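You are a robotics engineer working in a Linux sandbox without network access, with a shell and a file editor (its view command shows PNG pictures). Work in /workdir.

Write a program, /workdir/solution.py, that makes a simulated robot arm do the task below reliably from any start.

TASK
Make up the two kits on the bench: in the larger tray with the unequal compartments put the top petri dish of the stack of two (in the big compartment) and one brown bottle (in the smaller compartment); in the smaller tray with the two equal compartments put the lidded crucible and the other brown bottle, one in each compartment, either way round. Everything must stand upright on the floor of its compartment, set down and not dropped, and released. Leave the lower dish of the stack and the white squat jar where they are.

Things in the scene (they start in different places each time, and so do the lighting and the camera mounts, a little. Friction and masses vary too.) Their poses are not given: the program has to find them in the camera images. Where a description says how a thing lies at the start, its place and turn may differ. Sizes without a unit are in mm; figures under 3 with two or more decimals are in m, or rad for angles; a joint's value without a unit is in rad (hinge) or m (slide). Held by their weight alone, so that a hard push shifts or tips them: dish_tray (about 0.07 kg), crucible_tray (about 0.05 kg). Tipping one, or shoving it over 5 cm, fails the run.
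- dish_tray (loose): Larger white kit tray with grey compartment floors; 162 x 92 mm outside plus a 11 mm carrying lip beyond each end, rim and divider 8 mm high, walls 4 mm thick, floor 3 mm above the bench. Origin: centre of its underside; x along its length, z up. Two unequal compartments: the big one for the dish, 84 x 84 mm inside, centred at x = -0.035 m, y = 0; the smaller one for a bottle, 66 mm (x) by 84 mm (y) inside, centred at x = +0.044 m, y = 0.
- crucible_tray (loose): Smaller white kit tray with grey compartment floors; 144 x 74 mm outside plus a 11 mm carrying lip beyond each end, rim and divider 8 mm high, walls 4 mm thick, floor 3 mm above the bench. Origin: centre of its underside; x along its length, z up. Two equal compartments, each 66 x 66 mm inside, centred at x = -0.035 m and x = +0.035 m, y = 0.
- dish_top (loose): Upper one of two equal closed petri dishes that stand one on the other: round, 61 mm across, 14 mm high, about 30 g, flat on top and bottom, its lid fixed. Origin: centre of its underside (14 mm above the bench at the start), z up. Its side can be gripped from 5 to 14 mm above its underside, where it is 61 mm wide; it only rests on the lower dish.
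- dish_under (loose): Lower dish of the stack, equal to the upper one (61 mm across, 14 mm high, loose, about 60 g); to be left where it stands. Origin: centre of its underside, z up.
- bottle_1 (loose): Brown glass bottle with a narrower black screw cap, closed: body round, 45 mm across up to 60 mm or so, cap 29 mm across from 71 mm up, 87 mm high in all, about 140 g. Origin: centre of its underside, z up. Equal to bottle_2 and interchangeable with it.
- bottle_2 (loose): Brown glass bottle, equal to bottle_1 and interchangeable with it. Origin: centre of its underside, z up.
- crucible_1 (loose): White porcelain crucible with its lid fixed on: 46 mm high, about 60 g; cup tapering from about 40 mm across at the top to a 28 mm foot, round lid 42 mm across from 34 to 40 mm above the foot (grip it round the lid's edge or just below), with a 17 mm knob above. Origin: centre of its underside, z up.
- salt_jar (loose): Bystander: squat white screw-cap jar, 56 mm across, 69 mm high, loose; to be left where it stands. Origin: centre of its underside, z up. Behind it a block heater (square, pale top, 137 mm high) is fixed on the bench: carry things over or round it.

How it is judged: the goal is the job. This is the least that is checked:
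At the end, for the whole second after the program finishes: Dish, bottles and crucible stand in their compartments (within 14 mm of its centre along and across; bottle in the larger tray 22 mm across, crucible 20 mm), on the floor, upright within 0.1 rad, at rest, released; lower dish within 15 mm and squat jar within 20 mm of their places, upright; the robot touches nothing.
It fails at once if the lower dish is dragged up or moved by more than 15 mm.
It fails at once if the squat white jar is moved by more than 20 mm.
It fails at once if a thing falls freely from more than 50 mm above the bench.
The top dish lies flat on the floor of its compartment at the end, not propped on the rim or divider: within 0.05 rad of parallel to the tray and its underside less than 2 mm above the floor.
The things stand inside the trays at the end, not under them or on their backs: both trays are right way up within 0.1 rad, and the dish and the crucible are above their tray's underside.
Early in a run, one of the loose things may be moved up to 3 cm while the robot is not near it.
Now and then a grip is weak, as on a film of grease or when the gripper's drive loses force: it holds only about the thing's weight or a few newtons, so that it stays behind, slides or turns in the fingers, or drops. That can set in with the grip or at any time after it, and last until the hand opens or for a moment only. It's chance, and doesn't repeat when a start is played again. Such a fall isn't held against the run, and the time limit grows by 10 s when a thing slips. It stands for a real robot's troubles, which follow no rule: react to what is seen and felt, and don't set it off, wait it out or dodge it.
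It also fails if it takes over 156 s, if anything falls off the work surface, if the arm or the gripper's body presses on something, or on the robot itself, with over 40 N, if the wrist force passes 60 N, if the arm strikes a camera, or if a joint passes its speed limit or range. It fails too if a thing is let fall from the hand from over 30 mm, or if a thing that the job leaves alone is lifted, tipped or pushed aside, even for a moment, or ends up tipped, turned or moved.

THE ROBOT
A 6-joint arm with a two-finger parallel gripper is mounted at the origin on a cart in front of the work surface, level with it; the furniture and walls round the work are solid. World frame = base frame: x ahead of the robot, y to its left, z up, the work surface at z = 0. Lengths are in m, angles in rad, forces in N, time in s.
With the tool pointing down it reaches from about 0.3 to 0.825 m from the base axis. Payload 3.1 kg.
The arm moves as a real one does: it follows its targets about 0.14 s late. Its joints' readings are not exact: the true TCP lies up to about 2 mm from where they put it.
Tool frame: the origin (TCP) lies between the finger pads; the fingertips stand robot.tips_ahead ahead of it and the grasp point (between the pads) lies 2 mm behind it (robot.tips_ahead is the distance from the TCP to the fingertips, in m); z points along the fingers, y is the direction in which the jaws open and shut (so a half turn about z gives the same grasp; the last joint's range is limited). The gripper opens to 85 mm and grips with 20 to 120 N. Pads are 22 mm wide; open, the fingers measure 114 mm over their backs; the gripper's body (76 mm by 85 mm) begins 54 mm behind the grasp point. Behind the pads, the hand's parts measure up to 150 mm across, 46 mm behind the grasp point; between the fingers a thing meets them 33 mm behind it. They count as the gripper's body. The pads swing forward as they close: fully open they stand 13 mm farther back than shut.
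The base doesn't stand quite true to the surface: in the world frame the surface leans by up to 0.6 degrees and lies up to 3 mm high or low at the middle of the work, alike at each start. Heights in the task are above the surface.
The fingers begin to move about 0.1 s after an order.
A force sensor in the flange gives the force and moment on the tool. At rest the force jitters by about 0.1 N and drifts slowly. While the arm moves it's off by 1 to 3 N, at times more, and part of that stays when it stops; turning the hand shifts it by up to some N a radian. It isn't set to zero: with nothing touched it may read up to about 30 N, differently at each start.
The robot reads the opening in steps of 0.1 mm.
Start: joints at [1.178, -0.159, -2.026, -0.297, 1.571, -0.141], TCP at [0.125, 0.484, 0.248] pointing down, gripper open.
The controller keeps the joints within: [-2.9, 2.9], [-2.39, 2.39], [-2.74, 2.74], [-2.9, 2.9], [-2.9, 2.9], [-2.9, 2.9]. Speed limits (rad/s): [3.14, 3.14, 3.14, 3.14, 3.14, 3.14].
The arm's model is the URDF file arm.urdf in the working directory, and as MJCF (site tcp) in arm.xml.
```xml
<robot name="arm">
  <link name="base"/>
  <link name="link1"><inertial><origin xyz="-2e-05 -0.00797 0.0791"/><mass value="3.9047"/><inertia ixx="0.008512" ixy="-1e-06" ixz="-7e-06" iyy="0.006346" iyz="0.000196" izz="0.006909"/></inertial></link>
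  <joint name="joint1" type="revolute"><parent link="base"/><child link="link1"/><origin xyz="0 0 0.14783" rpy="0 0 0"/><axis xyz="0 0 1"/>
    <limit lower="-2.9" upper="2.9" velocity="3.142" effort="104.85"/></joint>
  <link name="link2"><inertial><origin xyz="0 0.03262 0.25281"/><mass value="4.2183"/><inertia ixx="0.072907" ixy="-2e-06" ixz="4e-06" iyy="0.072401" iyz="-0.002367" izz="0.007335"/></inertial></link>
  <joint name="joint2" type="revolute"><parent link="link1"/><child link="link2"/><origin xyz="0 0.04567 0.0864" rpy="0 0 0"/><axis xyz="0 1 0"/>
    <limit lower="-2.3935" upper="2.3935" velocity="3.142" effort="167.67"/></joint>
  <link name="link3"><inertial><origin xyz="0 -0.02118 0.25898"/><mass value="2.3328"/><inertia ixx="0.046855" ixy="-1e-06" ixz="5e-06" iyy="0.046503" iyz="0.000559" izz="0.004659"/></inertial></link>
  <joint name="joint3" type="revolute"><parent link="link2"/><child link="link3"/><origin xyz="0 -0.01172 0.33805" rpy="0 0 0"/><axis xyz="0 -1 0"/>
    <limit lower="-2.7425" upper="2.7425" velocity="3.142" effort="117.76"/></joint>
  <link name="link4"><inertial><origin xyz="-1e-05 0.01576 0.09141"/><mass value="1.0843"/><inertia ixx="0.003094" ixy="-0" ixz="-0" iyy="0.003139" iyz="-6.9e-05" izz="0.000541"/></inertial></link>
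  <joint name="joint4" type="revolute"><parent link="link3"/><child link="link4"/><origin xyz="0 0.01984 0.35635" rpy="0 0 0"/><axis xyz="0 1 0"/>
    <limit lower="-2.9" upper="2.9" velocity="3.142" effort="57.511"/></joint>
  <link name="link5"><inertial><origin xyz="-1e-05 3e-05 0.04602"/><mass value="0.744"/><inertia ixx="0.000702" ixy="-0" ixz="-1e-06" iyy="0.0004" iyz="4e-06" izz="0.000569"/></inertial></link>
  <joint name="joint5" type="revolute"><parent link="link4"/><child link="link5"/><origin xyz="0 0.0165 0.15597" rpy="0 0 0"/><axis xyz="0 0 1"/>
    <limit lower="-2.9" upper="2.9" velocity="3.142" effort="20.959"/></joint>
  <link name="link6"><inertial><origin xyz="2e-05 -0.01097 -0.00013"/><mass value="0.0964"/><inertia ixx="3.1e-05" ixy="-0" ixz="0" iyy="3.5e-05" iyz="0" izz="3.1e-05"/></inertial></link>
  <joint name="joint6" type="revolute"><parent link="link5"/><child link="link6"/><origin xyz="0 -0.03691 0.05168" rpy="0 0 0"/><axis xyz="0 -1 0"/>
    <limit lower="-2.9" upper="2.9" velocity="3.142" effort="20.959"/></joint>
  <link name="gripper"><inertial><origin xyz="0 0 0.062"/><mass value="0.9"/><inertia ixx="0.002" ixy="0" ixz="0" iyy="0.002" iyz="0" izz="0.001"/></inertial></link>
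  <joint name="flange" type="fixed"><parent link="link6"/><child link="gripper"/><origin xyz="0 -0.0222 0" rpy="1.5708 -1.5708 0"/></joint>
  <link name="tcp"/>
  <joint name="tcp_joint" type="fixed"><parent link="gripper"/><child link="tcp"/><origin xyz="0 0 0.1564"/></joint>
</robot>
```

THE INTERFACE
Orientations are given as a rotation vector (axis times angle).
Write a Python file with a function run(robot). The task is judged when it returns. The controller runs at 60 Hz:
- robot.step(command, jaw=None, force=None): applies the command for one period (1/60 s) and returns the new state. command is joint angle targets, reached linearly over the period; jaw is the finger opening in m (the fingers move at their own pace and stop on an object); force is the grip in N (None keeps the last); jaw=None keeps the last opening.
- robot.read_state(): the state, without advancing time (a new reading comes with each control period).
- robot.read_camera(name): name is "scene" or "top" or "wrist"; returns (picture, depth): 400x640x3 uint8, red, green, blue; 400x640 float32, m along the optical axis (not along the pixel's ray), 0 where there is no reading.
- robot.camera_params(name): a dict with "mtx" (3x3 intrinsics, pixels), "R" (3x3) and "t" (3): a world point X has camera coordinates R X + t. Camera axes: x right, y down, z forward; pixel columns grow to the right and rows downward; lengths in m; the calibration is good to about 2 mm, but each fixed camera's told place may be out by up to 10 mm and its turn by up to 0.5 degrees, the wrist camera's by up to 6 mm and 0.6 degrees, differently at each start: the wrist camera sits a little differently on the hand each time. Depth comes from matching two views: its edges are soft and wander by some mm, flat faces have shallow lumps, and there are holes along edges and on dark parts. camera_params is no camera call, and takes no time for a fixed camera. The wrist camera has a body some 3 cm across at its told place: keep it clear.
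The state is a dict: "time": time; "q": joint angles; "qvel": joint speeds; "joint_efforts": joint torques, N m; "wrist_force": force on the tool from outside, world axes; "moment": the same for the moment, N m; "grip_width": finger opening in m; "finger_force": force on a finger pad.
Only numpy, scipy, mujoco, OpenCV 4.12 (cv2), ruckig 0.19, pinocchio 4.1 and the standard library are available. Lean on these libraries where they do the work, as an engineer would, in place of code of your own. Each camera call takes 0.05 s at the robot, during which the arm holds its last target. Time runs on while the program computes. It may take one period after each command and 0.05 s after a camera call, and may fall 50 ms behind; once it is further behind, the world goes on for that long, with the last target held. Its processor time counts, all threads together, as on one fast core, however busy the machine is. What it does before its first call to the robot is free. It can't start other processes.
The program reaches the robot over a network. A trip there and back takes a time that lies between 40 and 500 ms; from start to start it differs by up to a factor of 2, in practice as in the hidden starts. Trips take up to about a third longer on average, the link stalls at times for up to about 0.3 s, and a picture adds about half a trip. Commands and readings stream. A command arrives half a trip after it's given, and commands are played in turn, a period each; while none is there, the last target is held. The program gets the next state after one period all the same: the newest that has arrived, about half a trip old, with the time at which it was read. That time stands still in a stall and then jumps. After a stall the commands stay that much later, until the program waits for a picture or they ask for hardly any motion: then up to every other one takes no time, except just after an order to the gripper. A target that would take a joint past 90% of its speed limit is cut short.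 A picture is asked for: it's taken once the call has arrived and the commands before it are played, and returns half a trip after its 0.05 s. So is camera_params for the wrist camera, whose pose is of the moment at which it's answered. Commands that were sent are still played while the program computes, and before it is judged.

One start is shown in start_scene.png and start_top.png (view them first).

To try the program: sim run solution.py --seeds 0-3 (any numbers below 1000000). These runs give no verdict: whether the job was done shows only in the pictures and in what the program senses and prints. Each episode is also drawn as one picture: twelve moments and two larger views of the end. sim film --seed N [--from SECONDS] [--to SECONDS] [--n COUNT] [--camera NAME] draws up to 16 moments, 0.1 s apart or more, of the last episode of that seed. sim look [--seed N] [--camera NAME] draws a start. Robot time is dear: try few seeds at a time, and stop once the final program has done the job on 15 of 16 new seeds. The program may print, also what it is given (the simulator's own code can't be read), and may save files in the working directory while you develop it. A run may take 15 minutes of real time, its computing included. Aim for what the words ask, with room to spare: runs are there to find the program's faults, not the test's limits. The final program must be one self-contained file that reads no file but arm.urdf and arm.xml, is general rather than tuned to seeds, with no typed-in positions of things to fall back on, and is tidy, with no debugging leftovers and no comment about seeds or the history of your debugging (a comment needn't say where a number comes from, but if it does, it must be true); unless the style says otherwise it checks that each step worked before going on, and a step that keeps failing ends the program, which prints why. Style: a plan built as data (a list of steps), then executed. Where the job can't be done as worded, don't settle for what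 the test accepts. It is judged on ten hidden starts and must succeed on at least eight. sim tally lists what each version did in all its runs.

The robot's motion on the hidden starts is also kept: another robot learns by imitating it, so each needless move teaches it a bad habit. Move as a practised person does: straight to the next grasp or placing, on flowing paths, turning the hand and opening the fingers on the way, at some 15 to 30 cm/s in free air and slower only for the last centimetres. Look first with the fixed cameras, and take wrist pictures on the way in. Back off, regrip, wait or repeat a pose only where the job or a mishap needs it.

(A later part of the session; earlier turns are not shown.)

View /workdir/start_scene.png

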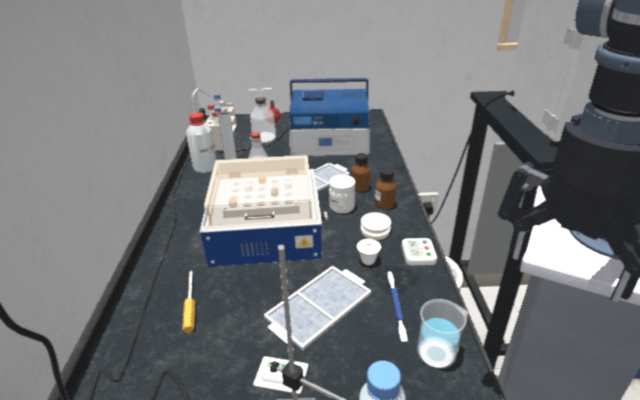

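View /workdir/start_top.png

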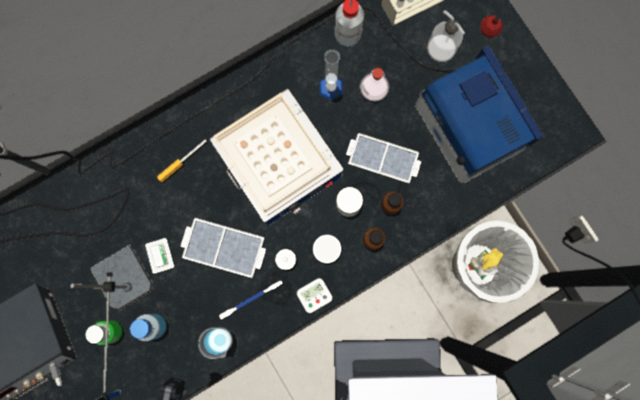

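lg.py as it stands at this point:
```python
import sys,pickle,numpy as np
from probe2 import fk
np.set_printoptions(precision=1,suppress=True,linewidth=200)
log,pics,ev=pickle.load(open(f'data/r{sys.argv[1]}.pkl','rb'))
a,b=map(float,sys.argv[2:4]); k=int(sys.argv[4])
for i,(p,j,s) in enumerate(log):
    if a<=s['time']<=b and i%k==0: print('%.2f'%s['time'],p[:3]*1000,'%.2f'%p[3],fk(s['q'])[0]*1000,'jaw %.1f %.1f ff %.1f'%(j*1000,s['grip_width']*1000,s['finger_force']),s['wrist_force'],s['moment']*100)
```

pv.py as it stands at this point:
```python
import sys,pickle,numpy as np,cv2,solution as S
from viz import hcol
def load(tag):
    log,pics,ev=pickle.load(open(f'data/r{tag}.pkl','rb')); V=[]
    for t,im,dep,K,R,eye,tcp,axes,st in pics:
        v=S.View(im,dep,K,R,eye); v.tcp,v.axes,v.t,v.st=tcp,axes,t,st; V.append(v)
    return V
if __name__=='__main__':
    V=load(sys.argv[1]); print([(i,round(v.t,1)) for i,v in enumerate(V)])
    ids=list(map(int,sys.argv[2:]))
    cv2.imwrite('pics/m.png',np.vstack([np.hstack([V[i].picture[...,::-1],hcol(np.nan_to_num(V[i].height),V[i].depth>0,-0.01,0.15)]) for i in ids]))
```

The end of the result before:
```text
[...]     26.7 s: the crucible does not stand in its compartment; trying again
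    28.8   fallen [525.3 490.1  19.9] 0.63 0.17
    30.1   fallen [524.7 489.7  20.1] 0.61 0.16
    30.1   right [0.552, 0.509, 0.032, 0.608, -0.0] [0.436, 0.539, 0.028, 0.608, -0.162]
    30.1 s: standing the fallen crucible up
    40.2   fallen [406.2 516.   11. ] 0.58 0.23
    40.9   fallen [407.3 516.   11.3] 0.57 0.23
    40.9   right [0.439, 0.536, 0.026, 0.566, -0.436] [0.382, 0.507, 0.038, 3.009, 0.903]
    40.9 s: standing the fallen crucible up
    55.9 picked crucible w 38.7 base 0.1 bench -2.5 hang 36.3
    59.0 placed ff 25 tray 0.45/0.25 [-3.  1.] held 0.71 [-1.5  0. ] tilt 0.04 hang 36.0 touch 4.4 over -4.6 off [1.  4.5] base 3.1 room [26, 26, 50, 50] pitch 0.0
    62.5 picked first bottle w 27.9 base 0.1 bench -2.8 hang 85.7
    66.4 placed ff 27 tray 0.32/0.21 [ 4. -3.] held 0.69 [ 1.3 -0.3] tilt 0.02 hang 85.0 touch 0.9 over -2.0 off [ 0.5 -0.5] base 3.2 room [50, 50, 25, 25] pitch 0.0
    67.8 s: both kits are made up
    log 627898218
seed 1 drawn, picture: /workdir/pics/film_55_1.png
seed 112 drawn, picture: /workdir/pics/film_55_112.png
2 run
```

```bash
cd /workdir; python lg.py 627898218 17.2 26.8 9 | cut -c1-125; python lg.py 627898218 57.6 58.9 5 | cut -c1-125; python - <<'E'
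import pickle,numpy as np
for tag in ('627898218','562233772'):
    log,_,_=pickle.load(open(f'data/r{tag}.pkl','rb')); print([(round(l[2]['time'],1),l[0][3:].round(2).tolist()) for l in log[::30] if 14<l[2]['time']<32])
E
python pv.py 627898218 8 9 10 | cut -c1-200
```

View /workdir/pics/m.png

```text
17.48 [487.3 241.6 100.7] 0.94 [486.9 243.6 100.4] jaw 60.0 60.0 ff 0.0 [ 22.6  -3.4 -14.4] [ 29.2 -20.1  71.6]
17.62 [487.3 241.6 115.9] 0.94 [487.3 242.3  99.7] jaw 60.0 60.0 ff 0.0 [ 22.2  -3.5 -14.4] [ 25.4 -19.8  69.6]
17.77 [487.9 241.6 142.4] 0.94 [486.2 241.3 100.6] jaw 60.0 60.0 ff 0.0 [ 22.6  -3.5 -15.6] [ 28.3 -21.2  70.1]
17.93 [496.9 241.5 161.4] 0.88 [486.7 241.2 118.7] jaw 60.0 60.0 ff 0.0 [ 22.6  -2.9 -15.2] [ 32.3 -21.6  72.1]
18.07 [510.5 241.3 164.7] 0.78 [490.  240.7 143.9] jaw 60.0 60.0 ff 0.0 [ 21.9  -2.9 -13.6] [ 29.7 -21.   70. ]
18.23 [514.4 241.3 161.3] 0.75 [502.  239.9 162.9] jaw 60.0 60.0 ff 0.0 [ 22.5  -3.6 -11.9] [ 27.4 -29.7  68.3]
18.38 [514.4 241.3 142.9] 0.75 [512.9 238.7 165.8] jaw 60.0 60.0 ff 0.0 [ 22.3  -3.7 -14.1] [ 20.7 -25.6  68. ]
18.52 [514.4 241.3 119. ] 0.75 [517.1 237.3 160.2] jaw 60.0 60.0 ff 0.0 [ 22.9  -4.6 -13.4] [ 17.4 -28.2  67.9]
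18.68 [514.4 241.3  95. ] 0.75 [517.4 237.6 140.8] jaw 60.0 60.0 ff 0.0 [ 23.6  -3.5 -13. ] [ 18.2 -27.9  70.2]
18.82 [514.4 241.3  71. ] 0.75 [517.6 237.6 117.1] jaw 60.0 60.0 ff 0.0 [ 23.3  -3.4 -14.1] [ 16.8 -26.7  71. ]
18.98 [514.4 241.3  47.6] 0.75 [518.  237.7  93.4] jaw 60.0 60.0 ff 0.0 [ 22.8  -3.3 -14.3] [ 20.8 -27.5  69.4]
19.12 [514.4 241.3  34.3] 0.75 [516.9 237.5  68.2] jaw 60.0 60.0 ff 0.0 [ 23.1  -3.3 -13. ] [ 14.6 -25.4  71.7]
19.27 [514.4 241.3  33.3] 0.75 [517.1 237.5  46.4] jaw 60.0 60.0 ff 0.0 [ 22.9  -3.4 -14.1] [ 15.6 -25.6  69. ]
19.43 [514.4 241.3  33.3] 0.75 [516.2 237.2  35.6] jaw 30.0 60.0 ff 0.0 [ 23.   -3.5 -13.9] [ 15.8 -27.8  71.5]
19.57 [514.4 241.3  33.3] 0.75 [515.9 237.5  33.8] jaw 30.0 53.0 ff 0.0 [ 23.7  -3.9 -14.4] [ 15.5 -27.6  71.9]
19.73 [514.4 241.3  33.3] 0.75 [515.5 239.4  34.1] jaw 30.0 38.7 ff 25.1 [ 23.7  -3.8 -12.2] [ 18.  -40.4  66.2]
19.88 [514.4 241.3  35.6] 0.75 [515.5 240.   34.1] jaw 30.0 38.7 ff 25.2 [ 23.3  -3.9 -11.2] [ 24.3 -37.9  70.1]
20.02 [514.4 241.3  52.9] 0.75 [515.4 240.3  34. ] jaw 30.0 38.7 ff 25.2 [ 23.4  -4.7 -10.8] [ 12.8 -50.5  62.9]
20.18 [514.4 241.3  81.8] 0.75 [514.8 241.1  36.8] jaw 30.0 38.7 ff 25.2 [ 22.7  -2.5 -16. ] [ 16.2 -23.1  68.6]
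20.32 [514.4 241.3 111.5] 0.75 [513.5 240.2  53.7] jaw 30.0 38.7 ff 26.3 [ 20.9  -6.1 -20.8] [-96.1  34.6  57. ]
20.48 [514.4 241.3 141.1] 0.75 [515.3 242.6  86. ] jaw 30.0 38.7 ff 25.8 [ 23.8  -4.8 -14.5] [ 11.2 -33.4  67.5]
20.62 [514.4 241.3 169.5] 0.75 [513.5 245.3 115.6] jaw 30.0 38.7 ff 25.8 [ 22.9  -3.5 -16.2] [ 16.7 -20.8  69.7]
20.77 [514.4 241.4 184.7] 0.75 [513.6 245.6 145.5] jaw 30.0 38.7 ff 25.8 [ 23.4  -3.7 -14.6] [ 14.8 -27.3  69.8]
20.93 [514.2 249.1 186.3] 0.75 [513.9 245.7 172.4] jaw 30.0 38.7 ff 25.8 [ 23.3  -4.  -14.7] [ 17.6 -26.3  68.9]
21.07 [513.4 275.4 186.3] 0.75 [513.2 247.9 184.4] jaw 30.0 38.7 ff 25.8 [ 23.3  -3.5 -14.8] [ 14.6 -23.5  68.5]
21.23 [512.3 311.1 186.3] 0.75 [515.6 256.  190.2] jaw 30.0 38.7 ff 25.8 [ 23.8  -4.5 -12.5] [ 14.5 -26.3  69. ]
21.38 [511.2 347.  186.3] 0.75 [514.3 283.7 189.6] jaw 30.0 38.7 ff 25.8 [ 23.1  -4.4 -14.9] [ 14.7 -22.2  70.2]
21.52 [510.  383.  184.7] 0.75 [513.1 318.6 189.4] jaw 30.0 38.7 ff 25.8 [ 23.5  -4.9 -14.6] [ 15.6 -25.3  69.5]
21.68 [508.9 418.9 170.1] 0.75 [512.2 354.7 190.1] jaw 30.0 38.7 ff 25.8 [ 23.7  -3.8 -14.8] [ 14.1 -25.6  71.1]
21.82 [507.8 454.5 146.7] 0.75 [511.1 390.9 186.4] jaw 30.0 38.7 ff 25.8 [ 22.8  -4.4 -13.3] [ 14.6 -24.6  68.9]
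21.98 [507.  480.9 123. ] 0.75 [510.  427.  169.6] jaw 30.0 38.7 ff 25.8 [ 23.   -3.4 -13.8] [ 15.  -24.8  69.6]
22.12 [506.8 488.6  99.3] 0.75 [508.4 461.5 146.2] jaw 30.0 38.7 ff 25.8 [ 23.4  -3.9 -13.7] [ 16.  -24.4  69.6]
22.27 [506.8 488.7  78.8] 0.75 [502.9 488.6 122.4] jaw 30.0 38.7 ff 25.8 [ 22.4  -1.9 -15.1] [ 22.9 -22.7  70.5]
22.43 [506.8 488.7  73. ] 0.75 [503.8 493.1  97.8] jaw 30.0 38.7 ff 25.8 [ 23.   -3.  -14.7] [ 15.8 -25.2  67.7]
22.85 [506.8 488.7  72.9] 0.75 [504.9 491.3  74. ] jaw 30.0 38.7 ff 25.8 [ 23.1  -3.5 -14.1] [ 14.7 -22.1  69.4]
23.00 [506.8 488.7  77.4] 0.75 [506.2 489.9  73.7] jaw 30.0 38.7 ff 25.8 [ 22.8  -3.8 -14.1] [ 15.  -22.9  67.7]
23.15 [506.8 488.7  97.9] 0.75 [506.8 489.2  73.6] jaw 30.0 38.7 ff 25.8 [ 23.1  -3.7 -14.3] [ 14.5 -25.6  70.3]
23.30 [506.8 488.7 122.7] 0.75 [506.9 488.8  78.5] jaw 30.0 38.7 ff 25.8 [ 23.3  -4.2 -16.3] [ 13.1 -20.3  69.8]
23.45 [506.8 488.7 133.9] 0.75 [508.2 489.7 103.3] jaw 30.0 38.7 ff 25.8 [ 23.3  -3.4 -14.9] [ 18.8 -24.1  71.5]
23.60 [506.8 488.7 134.5] 0.75 [508.  489.6 125.6] jaw 30.0 38.7 ff 25.8 [ 23.5  -3.9 -13.8] [ 16.1 -26.6  70.1]
24.07 [507.4 489.4 133.9] 0.75 [507.2 489.  134.7] jaw 30.0 38.7 ff 25.8 [ 23.5  -3.7 -14.9] [ 17.  -23.8  71.3]
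24.22 [514.1 496.2 122.9] 0.75 [507.2 489.  135. ] jaw 30.0 38.7 ff 25.8 [ 23.7  -3.5 -14.6] [ 19.4 -25.6  69.2]
24.36 [519.4 501.7 100.1] 0.75 [509.4 490.8 136.6] jaw 30.0 38.7 ff 25.8 [ 23.2  -3.7 -13.6] [ 15.6 -26.1  67.3]
24.52 [519.6 501.9  76.3] 0.75 [517.4 497.8 123.2] jaw 30.0 38.7 ff 25.8 [ 23.3  -3.6 -14. ] [ 17.  -25.1  71. ]
24.66 [519.6 501.9  55.7] 0.75 [521.4 500.7 101.3] jaw 30.0 38.7 ff 25.8 [ 22.6  -2.9 -14. ] [ 18.5 -24.4  68.8]
24.82 [519.6 501.9  49.8] 0.75 [522.  501.2  76. ] jaw 30.0 38.7 ff 25.8 [ 22.9  -2.9 -14.7] [ 17.4 -23.1  69.7]
24.97 [519.6 501.9  48.7] 0.75 [521.8 501.1  57.9] jaw 30.0 38.7 ff 25.8 [ 23.4  -4.1 -14.6] [ 13.9 -24.1  70.7]
25.12 [519.6 501.9  47.4] 0.75 [521.2 500.8  51.6] jaw 30.0 38.7 ff 25.8 [ 23.2  -3.7 -14. ] [ 14.6 -25.1  71.2]
25.27 [519.6 501.9  46.7] 0.75 [520.6 501.7  49.8] jaw 30.0 38.7 ff 25.8 [ 23.   -3.7 -14.9] [ 16.8 -24.   69.4]
25.42 [519.6 501.9  46.1] 0.75 [520.1 502.   48. ] jaw 30.0 38.7 ff 25.8 [ 22.4  -3.1 -14.4] [ 16.9 -23.3  67.8]
25.57 [519.6 501.9  45.5] 0.75 [519.8 502.   46.9] jaw 30.0 38.7 ff 25.8 [ 23.   -3.5 -14.3] [ 16.6 -24.4  68.5]
25.72 [519.6 501.9  44.9] 0.75 [519.7 501.9  46.1] jaw 30.0 38.7 ff 25.8 [ 22.8  -3.5 -14.9] [ 16.7 -22.6  68.9]
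25.87 [519.6 501.9  44.3] 0.75 [519.9 502.1  45.7] jaw 30.0 38.7 ff 25.8 [ 23.1  -3.1 -14.3] [ 16.1 -24.9  70.6]
26.02 [519.6 501.9  43.7] 0.75 [519.9 502.1  45.1] jaw 30.0 38.7 ff 25.8 [ 22.6  -3.4 -14.4] [ 15.4 -23.2  68.2]
26.17 [519.6 501.9  44.7] 0.75 [519.8 502.   44.5] jaw 51.7 38.7 ff 25.8 [ 23.1  -3.6 -14.9] [ 15.5 -24.5  69.7]
26.32 [519.6 501.9  44.7] 0.75 [519.8 502.   43.8] jaw 51.7 38.7 ff 25.8 [ 22.9  -3.6 -14.9] [ 14.5 -23.3  69.5]
26.47 [519.6 501.9  44.7] 0.75 [519.9 502.   44. ] jaw 51.7 51.3 ff 0.0 [ 23.5  -4.1 -14.4] [ 18.5 -24.8  70.1]
57.67 [503.9 485.   68. ] 3.01 [504.9 484.6  74.1] jaw 30.0 38.2 ff 25.1 [ 19.2  -3.5 -15.6] [-32.8  24.3 -42.4]
57.75 [503.9 485.1  59. ] 3.01 [504.8 484.7  73.9] jaw 30.0 38.2 ff 25.1 [ 19.6  -3.5 -15.4] [-33.5  24.5 -44.7]
57.83 [503.9 485.1  49. ] 3.01 [504.3 485.   72.9] jaw 30.0 38.2 ff 25.1 [ 19.9  -3.6 -14.5] [-31.4  20.7 -43.8]
57.92 [503.9 485.1  41.3] 3.01 [504.1 486.4  69.6] jaw 30.0 38.2 ff 25.1 [ 18.9  -3.4 -14.7] [-33.3  23.8 -42.1]
58.00 [503.9 485.1  38.4] 3.01 [504.6 488.   63.6] jaw 30.0 38.2 ff 25.1 [ 19.6  -2.7 -13.9] [-28.4  20.5 -44.3]
58.08 [503.9 485.1  38. ] 3.01 [503.7 487.7  53. ] jaw 30.0 38.2 ff 25.1 [ 19.   -3.2 -15.5] [-31.3  25.  -44.6]
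58.17 [503.9 485.1  37.2] 3.01 [502.8 486.9  43.8] jaw 30.0 38.2 ff 25.1 [ 19.7  -3.4 -15.4] [-31.   22.8 -44.6]
58.25 [503.9 485.1  36.5] 3.01 [503.  486.8  40.2] jaw 30.0 38.2 ff 25.4 [ 17.9  -3.1 -12.7] [-47.4  41.7 -39.4]
58.33 [503.9 485.1  35.7] 3.01 [503.8 487.1  40.2] jaw 30.0 38.2 ff 25.6 [ 17.6  -3.3 -10.2] [-51.1  47.3 -39.5]
58.42 [503.9 485.1  40.1] 3.01 [504.2 487.2  40. ] jaw 51.7 38.2 ff 25.8 [17.2 -4.7 -8. ] [-73.7  59.5 -40. ]
58.50 [503.9 485.1  40.1] 3.01 [504.6 487.4  39.9] jaw 51.7 38.2 ff 25.9 [16.8 -5.1 -6. ] [-89.   70.2 -41.5]
58.58 [503.9 485.1  40.1] 3.01 [504.8 487.5  39.8] jaw 51.7 38.2 ff 26.2 [17.  -4.7 -5.4] [-80.   63.4 -42.4]
58.67 [503.9 485.1  40.1] 3.01 [504.5 487.6  39.4] jaw 51.7 40.6 ff 0.1 [ 19.7  -1.5 -13.4] [-18.9  20.6 -39.9]
58.75 [503.9 485.1  40.1] 3.01 [502.6 486.4  36.8] jaw 51.7 51.2 ff 0.0 [ 19.   -3.1 -15.3] [-31.9  26.4 -41.3]
[(14.2, [1.32, 0.0]), (14.7, [1.32, 0.0]), (15.5, [1.32, 0.0]), (16.0, [1.14, 0.09]), (16.5, [0.95, 0.2]), (17.0, [0.94, 0.2]), (17.8, [0.94, 0.2]), (18.3, [0.75, 0.36]), (18.8, [0.75, 0.36]), (19.3, [0.75, 0.36]), (19.8, [0.75, 0.36]), (20.3, [0.75, 0.36]), (20.8, [0.75, 0.36]), (21.3, [0.75, 0.36]), (21.8, [0.75, 0.36]), (22.3, [0.75, 0.36]), (23.1, [0.75, 0.36]), (23.6, [0.75, 0.36]), (24.4, [0.75, 0.36]), (24.9, [0.75, 0.36]), (25.4, [0.75, 0.36]), (25.9, [0.75, 0.36]), (26.4, [0.75, 0.36]), (27.4, [0.75, 0.36]), (27.9, [0.75, 0.01]), (28.4, [0.75, 0.0]), (29.3, [0.75, 0.0]), (29.8, [0.75, 0.0]), (30.8, [0.62, 0.0]), (31.3, [0.61, 0.0]), (31.8, [0.61, 0.0])]
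[(14.4, [1.88, 0.0]), (14.9, [2.24, -0.06]), (15.4, [2.97, -0.19]), (15.9, [3.02, -0.2]), (16.6, [2.57, -0.13]), (17.1, [1.76, -0.01]), (17.8, [1.67, -0.0]), (18.3, [1.67, 0.0]), (18.8, [1.67, 0.0]), (19.3, [1.67, 0.0]), (19.8, [1.67, 0.0]), (20.3, [1.67, 0.0]), (20.8, [1.67, 0.0]), (21.5, [1.67, 0.0]), (22.0, [1.67, 0.0]), (22.5, [1.67, 0.0]), (23.2, [1.67, 0.0]), (23.7, [1.53, 0.1]), (24.2, [1.28, 0.29]), (24.7, [1.19, 0.36]), (25.4, [1.19, 0.36]), (25.9, [1.19, 0.36]), (26.4, [1.19, 0.36]), (26.9, [1.19, 0.36]), (27.4, [1.14, 0.36]), (27.9, [0.91, 0.36]), (28.4, [0.77, 0.36]), (29.1, [0.56, 0.36]), (29.6, [0.42, 0.36]), (30.1, [0.42, 0.36]), (30.6, [0.42, 0.36]), (31.3, [0.42, 0.36]), (31.8, [0.42, 0.27])]
[(0, 0.3), (1, 0.6), (2, 3.6), (3, 6.8), (4, 8.5), (5, 10.2), (6, 13.3), (7, 15.1), (8, 17.4), (9, 22.8), (10, 23.9), (11, 26.7), (12, 27.1), (13, 28.8), (14, 30.1), (15, 40.2), (16, 40.9), (17, 54.7)
```

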